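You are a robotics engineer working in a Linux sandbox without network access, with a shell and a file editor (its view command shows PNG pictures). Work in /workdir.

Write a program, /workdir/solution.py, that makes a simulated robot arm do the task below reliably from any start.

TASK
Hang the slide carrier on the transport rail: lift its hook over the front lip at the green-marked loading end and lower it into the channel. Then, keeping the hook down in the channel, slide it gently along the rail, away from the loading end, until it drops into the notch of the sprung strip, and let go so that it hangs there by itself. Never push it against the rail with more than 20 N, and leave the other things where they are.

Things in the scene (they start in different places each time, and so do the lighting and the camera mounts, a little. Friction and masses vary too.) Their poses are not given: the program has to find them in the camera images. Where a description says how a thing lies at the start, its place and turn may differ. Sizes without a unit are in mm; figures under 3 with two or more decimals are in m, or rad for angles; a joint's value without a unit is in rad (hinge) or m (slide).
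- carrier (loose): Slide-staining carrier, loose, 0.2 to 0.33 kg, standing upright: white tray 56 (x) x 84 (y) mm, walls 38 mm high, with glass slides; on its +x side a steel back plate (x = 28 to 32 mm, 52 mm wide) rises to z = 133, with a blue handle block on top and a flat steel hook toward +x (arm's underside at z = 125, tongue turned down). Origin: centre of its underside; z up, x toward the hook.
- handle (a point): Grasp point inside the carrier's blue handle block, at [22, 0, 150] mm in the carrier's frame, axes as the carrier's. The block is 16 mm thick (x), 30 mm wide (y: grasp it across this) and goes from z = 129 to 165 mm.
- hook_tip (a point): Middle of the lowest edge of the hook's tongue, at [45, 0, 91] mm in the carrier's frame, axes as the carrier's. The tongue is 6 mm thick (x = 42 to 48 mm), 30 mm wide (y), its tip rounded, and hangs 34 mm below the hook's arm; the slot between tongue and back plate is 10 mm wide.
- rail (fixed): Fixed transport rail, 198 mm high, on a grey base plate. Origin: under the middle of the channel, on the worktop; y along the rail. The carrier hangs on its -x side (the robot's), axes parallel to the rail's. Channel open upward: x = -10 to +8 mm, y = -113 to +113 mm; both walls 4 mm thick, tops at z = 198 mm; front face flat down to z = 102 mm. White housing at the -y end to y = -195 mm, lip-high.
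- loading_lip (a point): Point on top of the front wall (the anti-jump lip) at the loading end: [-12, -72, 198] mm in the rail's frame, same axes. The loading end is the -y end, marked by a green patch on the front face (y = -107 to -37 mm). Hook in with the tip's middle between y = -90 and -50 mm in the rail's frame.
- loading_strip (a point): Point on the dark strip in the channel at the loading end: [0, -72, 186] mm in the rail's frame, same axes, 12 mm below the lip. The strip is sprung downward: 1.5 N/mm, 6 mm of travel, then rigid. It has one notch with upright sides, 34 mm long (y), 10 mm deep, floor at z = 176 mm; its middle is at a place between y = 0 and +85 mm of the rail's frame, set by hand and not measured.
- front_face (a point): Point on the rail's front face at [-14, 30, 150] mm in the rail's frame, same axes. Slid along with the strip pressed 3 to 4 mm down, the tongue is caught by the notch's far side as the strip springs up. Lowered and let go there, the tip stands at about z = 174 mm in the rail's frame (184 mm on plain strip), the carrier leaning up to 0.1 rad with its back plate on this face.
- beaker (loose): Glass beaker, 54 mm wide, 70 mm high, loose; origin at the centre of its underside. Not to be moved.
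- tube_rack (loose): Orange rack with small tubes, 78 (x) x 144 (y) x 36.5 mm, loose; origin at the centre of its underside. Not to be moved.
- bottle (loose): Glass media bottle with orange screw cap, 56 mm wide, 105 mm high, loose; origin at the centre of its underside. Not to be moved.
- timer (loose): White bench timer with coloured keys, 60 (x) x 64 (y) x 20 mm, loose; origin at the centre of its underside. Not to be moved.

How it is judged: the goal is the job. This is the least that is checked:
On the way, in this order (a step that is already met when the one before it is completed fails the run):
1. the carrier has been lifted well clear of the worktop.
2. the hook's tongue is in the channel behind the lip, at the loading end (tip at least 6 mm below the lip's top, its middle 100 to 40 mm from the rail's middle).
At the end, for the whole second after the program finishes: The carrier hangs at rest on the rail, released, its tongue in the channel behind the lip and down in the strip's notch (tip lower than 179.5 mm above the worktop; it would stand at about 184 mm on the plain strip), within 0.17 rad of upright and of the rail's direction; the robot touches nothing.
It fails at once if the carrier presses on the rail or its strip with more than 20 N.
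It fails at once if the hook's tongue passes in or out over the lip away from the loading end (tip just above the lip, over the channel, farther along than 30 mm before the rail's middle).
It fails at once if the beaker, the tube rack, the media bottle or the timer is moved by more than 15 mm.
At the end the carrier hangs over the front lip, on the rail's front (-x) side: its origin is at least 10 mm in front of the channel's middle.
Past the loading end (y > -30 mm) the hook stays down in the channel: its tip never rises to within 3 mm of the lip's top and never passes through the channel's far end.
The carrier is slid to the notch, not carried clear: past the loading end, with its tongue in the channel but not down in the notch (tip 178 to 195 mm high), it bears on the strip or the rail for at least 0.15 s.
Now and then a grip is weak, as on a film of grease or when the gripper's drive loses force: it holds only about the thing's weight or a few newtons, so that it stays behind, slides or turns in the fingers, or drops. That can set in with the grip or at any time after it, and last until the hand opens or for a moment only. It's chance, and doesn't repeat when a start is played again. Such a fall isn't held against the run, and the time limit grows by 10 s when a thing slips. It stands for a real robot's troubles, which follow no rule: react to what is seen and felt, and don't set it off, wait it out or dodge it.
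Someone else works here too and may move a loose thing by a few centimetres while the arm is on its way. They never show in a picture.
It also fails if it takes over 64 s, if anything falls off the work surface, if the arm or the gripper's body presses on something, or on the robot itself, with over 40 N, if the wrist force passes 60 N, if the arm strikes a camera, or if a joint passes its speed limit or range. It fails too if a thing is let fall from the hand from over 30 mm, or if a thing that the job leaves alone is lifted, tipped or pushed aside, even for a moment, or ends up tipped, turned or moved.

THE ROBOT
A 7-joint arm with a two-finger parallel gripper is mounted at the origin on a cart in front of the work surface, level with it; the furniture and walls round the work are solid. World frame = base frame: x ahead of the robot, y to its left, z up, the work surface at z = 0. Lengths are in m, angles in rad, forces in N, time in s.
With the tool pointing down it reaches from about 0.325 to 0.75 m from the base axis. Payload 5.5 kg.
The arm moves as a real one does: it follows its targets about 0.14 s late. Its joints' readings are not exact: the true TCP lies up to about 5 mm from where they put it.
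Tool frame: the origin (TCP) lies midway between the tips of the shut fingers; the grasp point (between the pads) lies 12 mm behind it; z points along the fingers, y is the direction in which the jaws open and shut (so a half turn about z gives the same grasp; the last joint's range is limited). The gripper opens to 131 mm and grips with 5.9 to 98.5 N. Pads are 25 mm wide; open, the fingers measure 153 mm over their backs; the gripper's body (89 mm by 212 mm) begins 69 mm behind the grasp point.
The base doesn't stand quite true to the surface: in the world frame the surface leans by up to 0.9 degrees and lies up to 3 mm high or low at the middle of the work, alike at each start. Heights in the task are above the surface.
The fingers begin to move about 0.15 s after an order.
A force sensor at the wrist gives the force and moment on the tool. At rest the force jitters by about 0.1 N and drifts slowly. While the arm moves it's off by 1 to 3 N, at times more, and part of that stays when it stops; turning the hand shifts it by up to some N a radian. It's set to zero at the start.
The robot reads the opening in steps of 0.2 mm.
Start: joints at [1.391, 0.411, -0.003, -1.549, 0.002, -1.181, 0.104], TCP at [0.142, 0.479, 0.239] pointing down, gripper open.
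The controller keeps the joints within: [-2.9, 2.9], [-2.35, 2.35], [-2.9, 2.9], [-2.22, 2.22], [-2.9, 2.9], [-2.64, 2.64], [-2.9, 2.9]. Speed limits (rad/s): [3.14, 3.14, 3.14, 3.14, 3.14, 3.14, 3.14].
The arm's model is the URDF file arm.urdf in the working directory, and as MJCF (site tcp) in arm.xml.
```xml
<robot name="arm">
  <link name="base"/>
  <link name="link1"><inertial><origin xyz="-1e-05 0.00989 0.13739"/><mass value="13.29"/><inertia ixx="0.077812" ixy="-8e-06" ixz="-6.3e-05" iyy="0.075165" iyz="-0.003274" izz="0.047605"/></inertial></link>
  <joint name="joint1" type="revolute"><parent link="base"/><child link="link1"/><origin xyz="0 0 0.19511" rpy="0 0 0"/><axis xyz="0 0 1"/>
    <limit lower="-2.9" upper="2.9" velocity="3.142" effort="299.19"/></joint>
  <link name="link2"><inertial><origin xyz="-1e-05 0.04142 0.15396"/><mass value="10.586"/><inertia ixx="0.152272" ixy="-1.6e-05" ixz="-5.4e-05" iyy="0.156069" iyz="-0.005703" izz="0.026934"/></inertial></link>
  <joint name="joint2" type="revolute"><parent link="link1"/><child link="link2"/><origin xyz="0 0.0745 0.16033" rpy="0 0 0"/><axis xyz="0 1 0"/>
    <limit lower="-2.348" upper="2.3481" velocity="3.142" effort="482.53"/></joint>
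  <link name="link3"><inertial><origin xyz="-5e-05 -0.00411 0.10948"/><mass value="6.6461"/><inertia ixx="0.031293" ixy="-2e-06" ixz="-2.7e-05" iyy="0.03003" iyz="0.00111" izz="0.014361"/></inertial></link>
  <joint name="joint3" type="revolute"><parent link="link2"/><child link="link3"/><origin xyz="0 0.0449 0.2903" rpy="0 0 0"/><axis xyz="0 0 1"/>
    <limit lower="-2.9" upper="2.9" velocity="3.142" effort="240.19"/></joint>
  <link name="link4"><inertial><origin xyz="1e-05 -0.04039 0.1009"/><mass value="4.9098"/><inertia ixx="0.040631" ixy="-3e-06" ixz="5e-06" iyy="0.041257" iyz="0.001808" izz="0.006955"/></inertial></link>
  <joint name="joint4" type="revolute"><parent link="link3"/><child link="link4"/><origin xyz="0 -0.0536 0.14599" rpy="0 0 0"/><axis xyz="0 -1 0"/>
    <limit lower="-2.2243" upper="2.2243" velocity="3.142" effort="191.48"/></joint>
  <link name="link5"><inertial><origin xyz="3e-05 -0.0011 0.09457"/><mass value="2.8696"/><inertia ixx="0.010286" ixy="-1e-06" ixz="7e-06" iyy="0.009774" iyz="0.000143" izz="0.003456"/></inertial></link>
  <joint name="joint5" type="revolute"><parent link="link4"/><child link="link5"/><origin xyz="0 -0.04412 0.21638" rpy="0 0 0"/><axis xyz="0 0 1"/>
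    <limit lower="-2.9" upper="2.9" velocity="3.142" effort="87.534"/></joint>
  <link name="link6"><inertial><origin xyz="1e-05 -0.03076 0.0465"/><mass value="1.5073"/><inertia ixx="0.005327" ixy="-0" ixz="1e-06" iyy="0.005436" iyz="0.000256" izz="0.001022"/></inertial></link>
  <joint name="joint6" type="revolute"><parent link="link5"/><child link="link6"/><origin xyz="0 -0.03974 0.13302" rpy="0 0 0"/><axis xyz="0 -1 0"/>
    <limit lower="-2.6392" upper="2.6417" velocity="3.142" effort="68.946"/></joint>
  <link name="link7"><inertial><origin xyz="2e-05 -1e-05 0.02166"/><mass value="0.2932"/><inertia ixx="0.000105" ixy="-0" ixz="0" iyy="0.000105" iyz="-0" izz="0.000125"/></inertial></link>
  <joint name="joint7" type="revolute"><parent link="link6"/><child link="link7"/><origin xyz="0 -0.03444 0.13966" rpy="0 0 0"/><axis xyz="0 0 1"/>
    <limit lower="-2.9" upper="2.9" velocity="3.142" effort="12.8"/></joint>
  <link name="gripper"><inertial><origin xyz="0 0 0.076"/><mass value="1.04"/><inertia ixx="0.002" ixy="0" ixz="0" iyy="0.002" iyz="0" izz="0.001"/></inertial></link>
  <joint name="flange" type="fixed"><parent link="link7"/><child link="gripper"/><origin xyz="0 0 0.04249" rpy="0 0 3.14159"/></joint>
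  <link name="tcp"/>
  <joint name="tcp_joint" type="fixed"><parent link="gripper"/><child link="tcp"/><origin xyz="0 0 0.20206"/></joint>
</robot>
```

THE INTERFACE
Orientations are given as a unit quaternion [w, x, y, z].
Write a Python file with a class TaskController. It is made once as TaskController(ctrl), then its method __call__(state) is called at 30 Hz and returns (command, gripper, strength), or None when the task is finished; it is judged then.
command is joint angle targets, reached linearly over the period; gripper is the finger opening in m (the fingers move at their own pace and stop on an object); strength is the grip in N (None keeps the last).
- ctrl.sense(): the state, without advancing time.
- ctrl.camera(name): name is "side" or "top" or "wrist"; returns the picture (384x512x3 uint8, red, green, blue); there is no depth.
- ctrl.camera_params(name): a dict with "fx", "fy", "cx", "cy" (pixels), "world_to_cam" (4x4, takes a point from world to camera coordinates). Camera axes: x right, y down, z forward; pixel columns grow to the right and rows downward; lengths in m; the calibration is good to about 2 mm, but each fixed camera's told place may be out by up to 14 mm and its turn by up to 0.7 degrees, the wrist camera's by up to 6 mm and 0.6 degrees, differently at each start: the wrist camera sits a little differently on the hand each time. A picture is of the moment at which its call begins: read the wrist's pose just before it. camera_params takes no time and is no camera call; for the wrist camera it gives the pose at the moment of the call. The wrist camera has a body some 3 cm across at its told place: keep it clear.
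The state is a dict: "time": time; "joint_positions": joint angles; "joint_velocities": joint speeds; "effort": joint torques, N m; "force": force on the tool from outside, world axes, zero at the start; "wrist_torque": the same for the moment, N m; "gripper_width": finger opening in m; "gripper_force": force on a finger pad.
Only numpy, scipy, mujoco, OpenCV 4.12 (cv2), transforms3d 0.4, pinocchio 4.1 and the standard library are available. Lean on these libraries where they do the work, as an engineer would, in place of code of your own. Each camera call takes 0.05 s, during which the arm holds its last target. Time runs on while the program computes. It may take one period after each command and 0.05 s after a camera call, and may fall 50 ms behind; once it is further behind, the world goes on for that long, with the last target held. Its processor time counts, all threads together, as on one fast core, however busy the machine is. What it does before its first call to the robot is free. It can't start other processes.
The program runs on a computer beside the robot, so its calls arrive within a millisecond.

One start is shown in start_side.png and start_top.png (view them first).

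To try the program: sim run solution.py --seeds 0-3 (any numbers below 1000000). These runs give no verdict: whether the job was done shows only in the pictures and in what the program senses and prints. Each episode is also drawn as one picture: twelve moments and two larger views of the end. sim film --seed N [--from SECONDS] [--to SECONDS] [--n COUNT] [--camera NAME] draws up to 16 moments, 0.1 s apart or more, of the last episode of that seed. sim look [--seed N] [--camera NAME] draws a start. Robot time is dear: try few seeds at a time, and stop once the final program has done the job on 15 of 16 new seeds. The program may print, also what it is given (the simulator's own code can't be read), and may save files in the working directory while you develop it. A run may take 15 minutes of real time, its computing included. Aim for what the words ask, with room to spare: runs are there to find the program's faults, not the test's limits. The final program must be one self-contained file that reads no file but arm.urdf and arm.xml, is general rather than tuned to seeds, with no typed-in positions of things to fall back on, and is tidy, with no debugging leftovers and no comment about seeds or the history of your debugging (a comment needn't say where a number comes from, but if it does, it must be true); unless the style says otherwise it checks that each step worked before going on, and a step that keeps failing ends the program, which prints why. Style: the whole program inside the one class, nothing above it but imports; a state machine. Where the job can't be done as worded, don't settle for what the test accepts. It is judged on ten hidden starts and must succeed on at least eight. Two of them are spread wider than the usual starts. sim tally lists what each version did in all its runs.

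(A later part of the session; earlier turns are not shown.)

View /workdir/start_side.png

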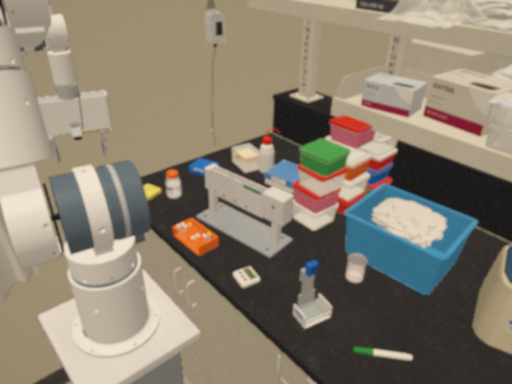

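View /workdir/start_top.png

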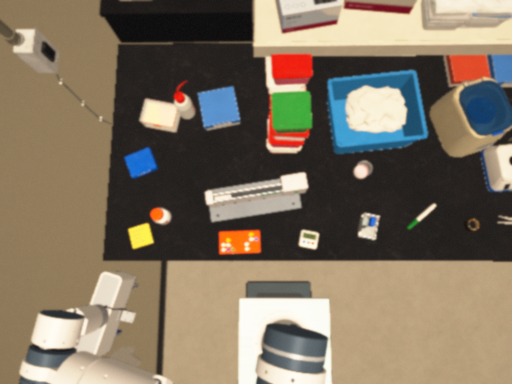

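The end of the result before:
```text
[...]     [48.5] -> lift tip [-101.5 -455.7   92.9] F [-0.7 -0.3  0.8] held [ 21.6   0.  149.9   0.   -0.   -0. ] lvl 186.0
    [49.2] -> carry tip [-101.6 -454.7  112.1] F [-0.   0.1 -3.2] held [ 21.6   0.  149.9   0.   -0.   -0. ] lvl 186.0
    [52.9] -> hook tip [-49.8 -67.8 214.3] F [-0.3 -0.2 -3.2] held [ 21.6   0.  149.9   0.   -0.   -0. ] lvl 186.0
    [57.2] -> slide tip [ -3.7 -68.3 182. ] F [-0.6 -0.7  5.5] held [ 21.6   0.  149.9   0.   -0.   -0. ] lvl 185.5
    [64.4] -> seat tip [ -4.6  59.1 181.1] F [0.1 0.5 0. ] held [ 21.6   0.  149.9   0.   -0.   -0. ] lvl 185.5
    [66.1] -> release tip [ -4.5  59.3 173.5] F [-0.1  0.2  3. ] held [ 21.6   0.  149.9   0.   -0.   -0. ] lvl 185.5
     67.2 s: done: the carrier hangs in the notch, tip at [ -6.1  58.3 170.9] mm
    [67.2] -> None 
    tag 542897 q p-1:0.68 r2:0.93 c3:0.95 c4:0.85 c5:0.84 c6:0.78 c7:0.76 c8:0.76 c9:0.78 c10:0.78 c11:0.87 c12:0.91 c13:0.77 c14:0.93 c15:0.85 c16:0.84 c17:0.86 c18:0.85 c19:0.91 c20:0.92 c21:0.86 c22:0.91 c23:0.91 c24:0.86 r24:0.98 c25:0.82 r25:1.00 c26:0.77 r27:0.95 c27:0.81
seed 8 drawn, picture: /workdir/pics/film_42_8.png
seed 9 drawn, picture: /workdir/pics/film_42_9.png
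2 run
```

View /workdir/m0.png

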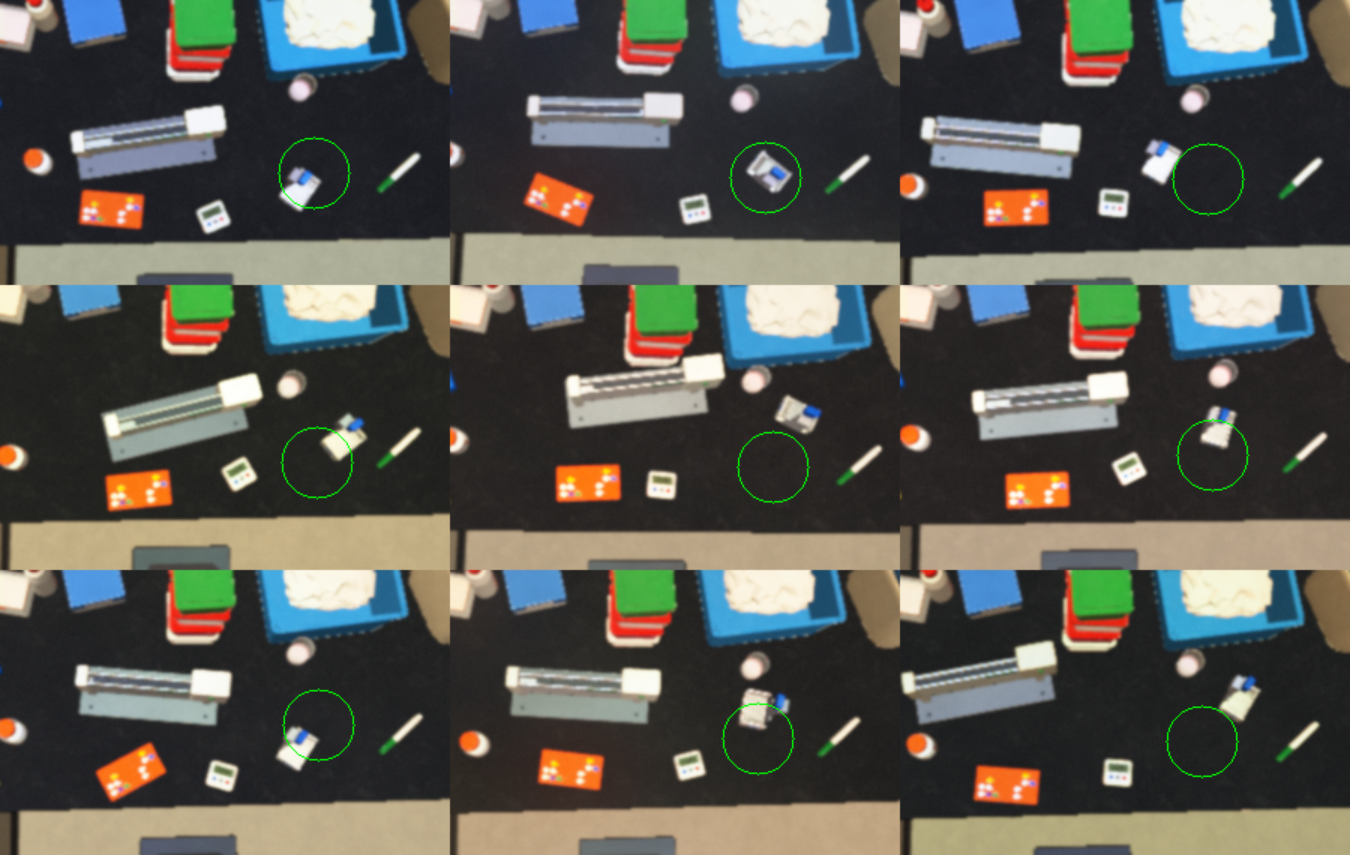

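```bash
cd /workdir; sim film --seed 9 --from 15 --to 38 --n 16 --camera side; dev/py "
sheet(542897,[9,10,11,12,13,14],crop=(0,300,60,480),S=2)
L,V,F=load(542897)
for i in range(9,15):
  f=max([f for f in F if f[1]==i and f[0]=='car'],key=lambda f:f[3]);print(i,sh(f[2]),f[2][2,:3])
for st,q,n,f,tip,_ in L[::8]:
  if 13<st['time']<38: print(round(st['time'],1),sh(s.forward(st['joint_positions'])),st['force'],st['wrist_torque'],round(st['gripper_width']*1000,1),round(st['gripper_force'],1))
"; ls -t pics | head -1
```

View /workdir/m.png

```text
picture: /workdir/pics/part_0_9.png
9 [463.42 213.07  41.56   1.01  86.05 127.33] [-1.    0.    0.07]
10 [462.64 213.43  38.27  -6.25  85.63 120.48] [-1.   -0.01  0.08]
11 [ 475.8  -231.2    22.26   -0.23   76.21   62.02] [-0.97 -0.    0.24]
12 [ 474.79 -234.27   29.85   -4.44   79.1    58.04] [-0.98 -0.01  0.19]
13 [ 446.64 -291.18   -0.63   -0.6     0.23   59.5 ] [-0.   -0.01  1.  ]
14 [ 446.14 -288.44   -3.47   -0.53   -0.48   59.  ] [ 0.01 -0.01  1.  ]
13.0 [ 349.89  234.27  263.06 -179.68   -8.46   33.1 ] [-1.37  0.33 -0.38] [-0.04  0.25  0.03] 131.0 0.0
13.6 [ 349.66  233.08  260.31 -179.98   -8.63   33.65] [-0.26 -0.4  -0.16] [-0.11  0.14  0.  ] 131.0 0.0
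13.8 [348.78 237.92 259.55 178.79  -7.88  37.91] [-0.06 -1.64 -0.09] [-0.19  0.15 -0.01] 105.6 0.0
14.1 [348.36 287.4  248.3  172.73   1.19  67.07] [0.61 0.17 1.23] [-0.01  0.07 -0.01] 75.2 0.0
14.4 [331.28 367.02 226.42 174.33  17.28 107.04] [ 0.67  1.16 -1.36] [0.43 0.23 0.03] 75.0 0.0
14.7 [316.02 403.59 216.06 179.33  23.83 125.77] [-0.73  0.98 -0.44] [0.51 0.39 0.01] 75.0 0.0
14.9 [320.81 404.3  214.68 179.12  24.06 126.59] [-0.06  1.33  1.87] [0.44 0.32 0.01] 75.0 0.0
15.2 [334.67 386.6  166.07 179.24  24.15 126.68] [-0.1   0.55  0.93] [0.4  0.32 0.  ] 75.0 0.0
15.4 [355.31 359.94  92.74 179.35  24.26 126.66] [ 0.02 -0.2  -1.68] [ 0.41  0.32 -0.  ] 75.0 0.0
15.7 [368.34 341.37  43.45 179.54  24.32 126.69] [-0.12 -0.33 -0.9 ] [ 0.41  0.32 -0.01] 75.0 0.0
16.0 [370.66 339.07  35.41 179.33  24.22 126.56] [-0.05  0.55  0.35] [0.4  0.32 0.  ] 75.0 0.0
16.2 [373.88 332.87  22.08 179.48  24.3  126.52] [ 0.27  0.2  -0.18] [ 0.41  0.31 -0.01] 75.0 0.0
16.5 [375.38 330.97  16.84 179.48  24.3  126.5 ] [-0.08  0.18  0.18] [ 0.41  0.33 -0.01] 75.0 0.0
16.8 [375.24 330.76  16.7  179.49  24.3  126.48] [-1.65 -0.8   0.36] [ 0.33  0.5  -0.12] 34.3 0.2
17.1 [375.27 330.77  16.68 179.49  24.3  126.49] [-0.24 -0.06 -0.07] [ 0.38  0.37 -0.03] 30.4 5.8
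17.3 [375.29 329.12  17.92 179.79  24.05 126.83] [-0.26 -0.52 -3.  ] [0.62 0.41 0.05] 30.4 5.8
17.6 [378.08 327.79  44.64 179.5   21.07 126.34] [ 0.39 -0.71 -2.26] [0.49 0.4  0.01] 29.9 5.9
17.9 [376.07 323.64  88.57 179.99  15.58 126.29] [ 0.45 -0.3  -3.22] [ 0.39  0.29 -0.02] 29.9 5.9
18.1 [ 376.55  323.49  142.05 -179.97    8.88  126.08] [-0.57 -1.06 -3.45] [0.23 0.14 0.01] 29.9 5.9
18.4 [ 376.37  323.42  185.14 -179.89    3.41  125.97] [-0.11 -0.26 -2.07] [-0.02 -0.03  0.  ] 29.9 5.9
18.6 [ 375.82  327.46  206.35 -179.94    0.57  126.23] [-0.2  -0.03 -2.68] [ 0.04 -0.03 -0.01] 29.9 5.9
18.9 [ 374.56  329.81  210.85 -179.78    0.08  126.49] [-0.26  0.56 -4.63] [-0.03  0.    0.  ] 29.9 5.9
19.2 [ 378.68  334.85  264.49 -179.7     0.02  126.52] [-1.52 -0.78 -3.39] [ 0.   -0.08 -0.  ] 29.9 5.9
19.4 [377.68 334.06 346.14 179.79  -0.12 126.58] [ 0.28  0.32 -0.64] [-0.06 -0.02 -0.02] 29.9 5.9
19.7 [ 375.28  330.47  359.13 -179.93   -0.08  126.47] [-0.12 -0.01 -3.36] [-0.07 -0.   -0.01] 29.9 5.9
20.0 [ 383.59  321.09  360.7  -179.91   -0.73  125.07] [-1.14  1.27 -2.63] [0.06 0.04 0.  ] 29.9 5.9
20.2 [ 413.4   281.65  358.28 -179.15   -2.7   119.52] [-0.36  0.76 -3.23] [-0.01 -0.06 -0.  ] 29.9 5.9
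20.5 [ 456.27  207.43  354.33 -178.02   -6.29  109.91] [ 0.93 -0.02 -3.16] [-0.12 -0.2  -0.  ] 29.9 5.9
20.8 [ 494.33  100.46  351.42 -177.14  -11.21   97.33] [ 0.31  0.19 -4.11] [-0.42 -0.27 -0.03] 29.9 5.9
21.1 [ 510.15  -21.59  351.19 -177.04  -16.79   84.14] [ 0.89 -1.06 -1.87] [-0.66 -0.18 -0.04] 29.9 5.9
21.3 [ 499.7  -136.25  353.81 -177.8   -21.88   72.46] [ 0.06 -1.74 -4.59] [-0.95  0.09 -0.03] 29.9 5.9
21.6 [ 475.71 -220.42  357.48 -178.95  -25.64   64.1 ] [-0.26 -1.75 -3.35] [-0.97  0.34 -0.02] 29.9 5.9
21.9 [ 456.89 -264.74  360.12 -179.81  -27.66   59.73] [-0.7  -0.89 -2.72] [-1.01  0.54 -0.01] 29.9 5.9
22.1 [ 454.4  -272.29  360.25  179.98  -28.53   59.08] [-0.19 -0.36 -3.13] [-0.9  0.5  0. ] 29.9 5.9
22.4 [ 460.68 -275.77  339.25  179.28  -28.75   59.56] [-0.64 -0.27  0.  ] [-0.75  0.45  0.  ] 29.9 5.9
22.6 [ 463.92 -276.55  233.83  179.71  -29.13   59.26] [-0.03 -0.7  -5.01] [-1.02  0.51 -0.04] 29.9 5.9
22.9 [ 455.56 -272.17  177.07 -179.82  -28.75   59.07] [-0.7   0.26 -4.81] [-0.94  0.59  0.03] 29.9 5.9
23.2 [ 455.17 -272.79  175.27  179.95  -28.64   59.12] [-0.07 -0.52 -3.04] [-0.9   0.48 -0.01] 29.9 5.9
23.4 [ 454.74 -272.77  174.44  179.94  -28.62   59.1 ] [-0.23 -0.29 -3.  ] [-0.88  0.51 -0.  ] 29.9 5.9
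23.7 [ 454.83 -272.8   168.12  179.89  -28.62   59.11] [-0.15 -0.25 -2.88] [-0.89  0.5  -0.  ] 29.9 5.9
24.0 [ 454.49 -271.89  153.38 -179.94  -28.75   59.05] [-2.78  3.83 12.34] [1.33 0.09 0.43] 29.9 5.9
24.2 [ 454.18 -269.83  148.41 -179.69  -28.99   58.98] [-1.04  0.41 -1.11] [-0.51  0.39  0.05] 35.0 0.0
24.5 [ 453.53 -268.68  149.64 -179.52  -29.1    58.97] [ 0.3  -0.48 -0.74] [-0.58  0.28 -0.01] 74.2 0.0
24.8 [ 447.28 -284.47  184.51 -179.86  -29.31   59.07] [-0.83 -0.37  0.35] [-0.55  0.29 -0.  ] 75.0 0.0
25.1 [ 441.97 -291.47  199.3  -179.82  -29.17   59.1 ] [-0.03 -0.2  -0.52] [-0.54  0.29  0.01] 86.2 0.0
25.5 [ 441.62 -292.49  199.78 -179.79  -29.04   59.07] [-0.01 -0.21 -0.29] [-0.54  0.28 -0.  ] 131.0 0.0
25.8 [ 440.98 -289.29  202.03 -177.97  -27.73   55.61] [-0.54 -1.26 -0.68] [-0.57  0.28 -0.  ] 131.0 0.0
26.1 [ 441.09 -264.34  206.44 -172.65  -22.2    44.27] [ 0.1  -1.09 -0.53] [-0.5   0.21  0.  ] 131.0 0.0
26.3 [ 439.86 -225.58  217.69 -170.26  -12.64   27.3 ] [ 1.04 -0.54  0.17] [-0.34  0.1   0.01] 131.0 0.0
26.6 [ 437.86 -186.59  234.8  -174.07   -6.17    8.62] [ 0.19 -0.73 -0.59] [-0.15  0.08  0.01] 131.0 0.0
26.9 [ 437.3  -156.49  251.7  -178.36   -6.34   -6.96] [-0.52  0.57  0.06] [0.   0.12 0.01] 131.0 0.0
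27.1 [ 437.59 -140.21  261.6  -179.75   -8.31  -15.4 ] [-0.48 -0.55 -0.25] [0.06 0.15 0.02] 131.0 0.0
27.4 [ 437.15 -137.13  262.12 -179.93   -8.76  -17.38] [-0.32 -0.66 -0.35] [0.04 0.18 0.01] 131.0 0.0
27.9 [ 437.02 -136.61  261.48 -179.97   -8.77  -17.38] [-0.46 -0.55 -0.12] [0.04 0.15 0.01] 131.0 0.0
28.1 [ 438.16 -135.56  258.2  -179.68   -8.32  -19.96] [-0.82 -0.73 -0.35] [0.03 0.17 0.02] 90.2 0.0
28.4 [ 454.28 -131.27  255.56 -178.39   -7.    -33.48] [-0.85 -0.71  0.49] [0.02 0.14 0.01] 75.0 0.0
28.7 [ 483.35 -121.55  247.53 -177.62   -4.52  -58.4 ] [-0.9  -0.73  0.06] [0.02 0.07 0.  ] 75.0 0.0
28.9 [ 514.55 -108.02  234.64 -178.43   -3.01  -86.67] [-1.39 -0.67 -0.65] [ 0.03 -0.01  0.  ] 75.0 0.0
29.2 [ 536.42  -96.18  222.44 -179.21   -3.23 -108.05] [-0.79 -0.36 -0.32] [ 0.06 -0.06  0.01] 75.0 0.0
29.5 [ 544.8   -91.11  217.08 -179.35   -3.61 -116.83] [-0.51 -0.23 -0.27] [ 0.05 -0.07  0.02] 75.0 0.0
29.8 [ 547.84  -90.64  217.42 -179.05   -3.5  -117.76] [-1.3  -0.02  1.84] [ 0.04 -0.02  0.01] 75.0 0.0
30.0 [ 549.58  -89.89  172.79 -178.89   -3.36 -117.43] [-0.34  0.82  0.85] [ 0.08 -0.04 -0.  ] 75.0 0.0
30.3 [ 547.71  -93.62   94.71 -179.13   -3.42 -117.36] [ 0.39  0.01 -0.69] [ 0.05 -0.03  0.02] 75.0 0.0
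30.6 [ 545.6   -95.98   47.93 -179.33   -3.46 -117.34] [-0.68 -0.4  -1.33] [ 0.06 -0.03 -0.  ] 75.0 0.0
30.8 [ 547.04  -98.16   43.21 -178.99   -3.31 -117.51] [-0.15  0.05  0.95] [ 0.04 -0.04  0.02] 75.0 0.0
31.1 [ 544.54  -99.31   26.45 -179.27   -3.41 -117.56] [-0.77 -0.1  -0.08] [ 0.05 -0.02  0.  ] 75.0 0.0
31.4 [ 544.89 -100.2    24.41 -179.18   -3.42 -117.61] [-1.13  0.1   0.05] [ 0.03 -0.03  0.01] 74.1 0.0
31.6 [ 544.77 -100.53   24.47 -179.16   -3.44 -117.63] [-0.86  0.22  0.38] [ 0.03 -0.06  0.02] 30.2 5.9
31.9 [ 544.53 -100.52   24.4  -179.19   -3.45 -117.66] [-1.11  0.35 -0.31] [ 0.17  0.09 -0.05] 29.9 5.9
32.1 [ 540.83 -101.71   28.67 -179.6    -3.67 -117.51] [-0.55  0.22 -2.35] [ 0.02 -0.09  0.03] 29.9 5.9
32.4 [ 543.18 -102.36   63.56 -179.4    -2.9  -117.71] [-0.81 -0.67 -2.45] [ 0.07 -0.05 -0.  ] 29.9 5.9
32.7 [ 542.82 -103.92  113.97 -179.54   -2.05 -117.86] [-0.51  0.05 -2.51] [ 0.02 -0.03  0.  ] 29.9 5.9
33.0 [ 542.66 -104.78  165.64 -179.69   -1.09 -117.99] [-0.66  0.46 -2.46] [ 0.2  -0.13  0.01] 29.9 5.9
33.2 [ 542.91 -104.65  200.07 -179.81   -0.42 -117.98] [-0.04 -0.38 -2.79] [-0.13  0.01 -0.  ] 29.9 5.9
33.5 [ 544.05 -101.51  209.27  179.99   -0.08 -117.71] [-0.93 -0.23 -3.12] [-0.07  0.    0.01] 29.9 5.9
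33.8 [ 545.82 -100.78  227.54  179.68   -0.12 -117.66] [-0.45  0.07 -4.29] [-0.1   0.01  0.  ] 29.9 5.9
34.0 [ 550.58 -101.37  311.96 -179.98    0.   -117.67] [-0.16  0.35 -1.98] [-0.08 -0.04  0.  ] 29.9 5.9
34.3 [ 545.59 -101.09  359.12 -179.79    0.08 -117.68] [-0.49 -0.02 -2.01] [-0.07  0.01  0.01] 29.9 5.9
34.5 [ 539.06 -110.64  357.45  178.97    1.68 -117.57] [ 0.17  1.52 -3.38] [ 0.03 -0.07 -0.01] 29.9 5.9
34.8 [ 511.88 -166.71  352.48  176.24    9.78 -119.15] [-0.35 -0.32 -2.33] [-0.43  0.02  0.  ] 29.9 5.9
35.1 [ 475.31 -237.55  355.4   177.1    21.45 -121.16] [-0.52 -1.09 -3.41] [-0.88  0.34  0.01] 29.9 5.9
35.4 [ 454.92 -275.18  363.25 -179.8    27.58 -121.32] [-1.78 -1.53 -2.76] [-1.11  0.6  -0.01] 29.9 5.9
35.6 [ 456.77 -273.7   352.68 -179.59   28.64 -120.61] [-1.89 -0.21 -0.8 ] [-0.79  0.42 -0.01] 29.9 5.9
35.9 [ 464.64 -276.29  261.73 -179.63   29.17 -120.62] [-0.73 -0.77 -3.02] [-0.94  0.44 -0.05] 29.9 5.9
36.1 [ 455.67 -269.79  180.73  179.57   28.87 -120.89] [-1.04  0.51 -5.29] [-0.96  0.6   0.03] 29.9 5.9
36.4 [ 455.43 -272.03  175.51 -179.96   28.67 -120.8 ] [-0.93  0.18 -3.15] [-0.86  0.5   0.02] 29.9 5.9
36.7 [ 455.05 -272.38  175.04 -179.94   28.66 -120.86] [-0.83  0.11 -3.2 ] [-0.86  0.47 -0.  ] 29.9 5.9
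37.0 [ 455.02 -272.47  170.36 -179.91   28.65 -120.86] [-0.7   0.02 -2.98] [-0.85  0.47  0.  ] 29.9 5.9
37.2 [ 454.82 -272.4   157.11 -179.98   28.66 -120.91] [-0.85 -0.15 -3.28] [-0.86  0.47 -0.01] 29.9 5.9
37.5 [ 455.58 -271.05  146.18  179.98   28.88 -120.98] [-0.31  0.01 -1.8 ] [-0.73  0.34 -0.01] 30.1 5.9
37.8 [ 454.24 -269.46  146.21  179.65   29.03 -121.06] [-0.86  0.29 -0.8 ] [-0.57  0.32  0.02] 69.1 0.0
part_0_9.png
```

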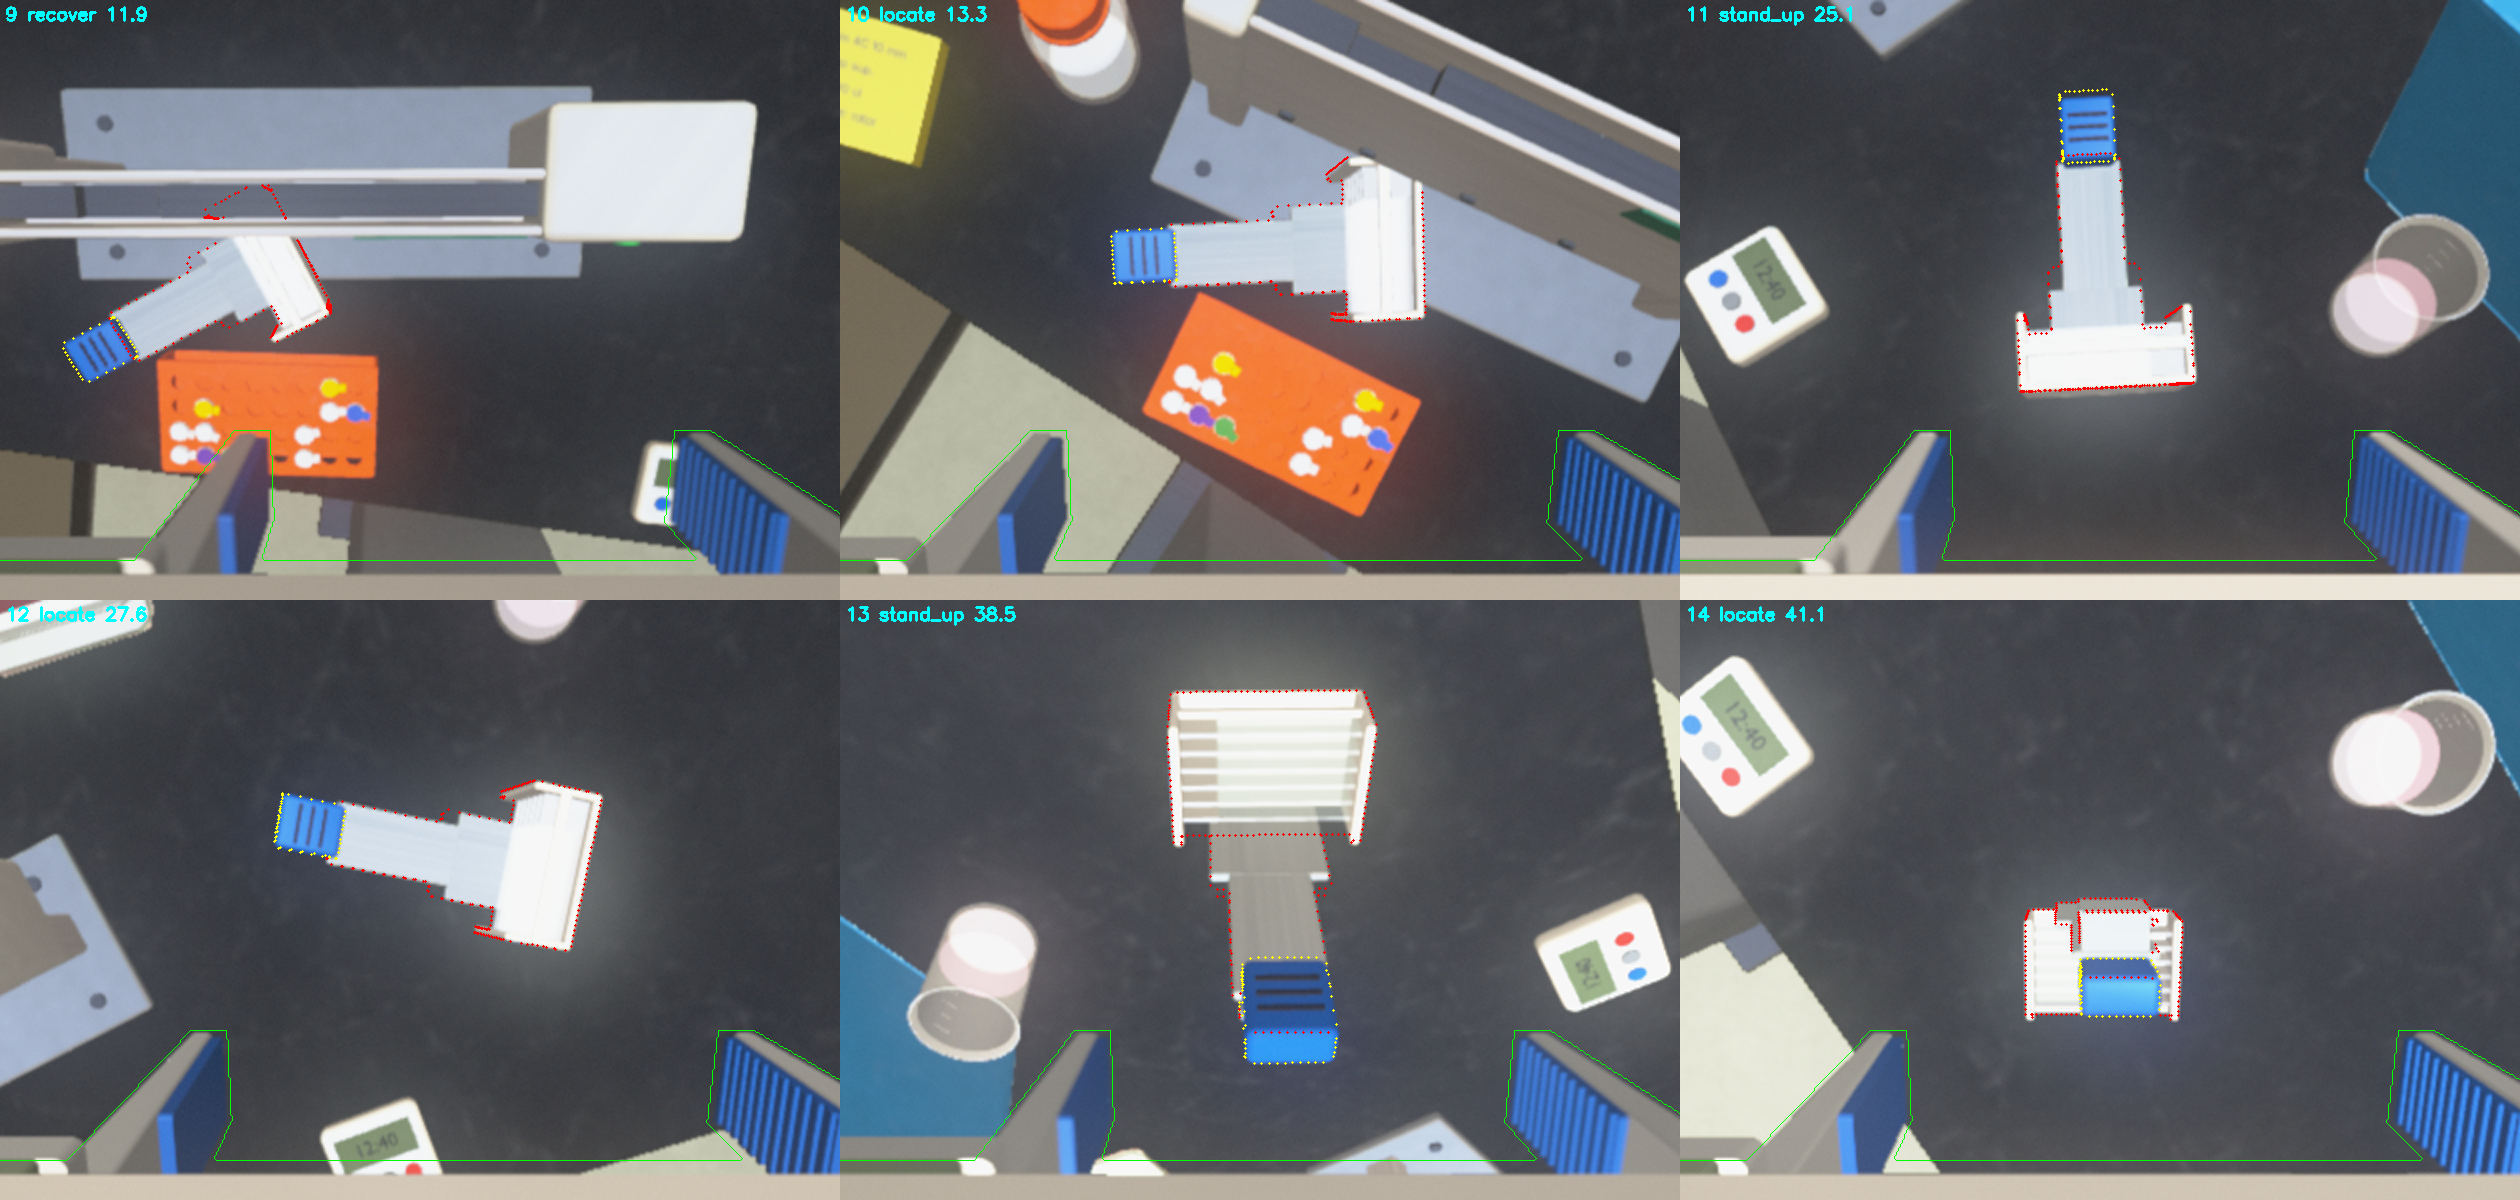

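View /workdir/pics/part_0_9.png

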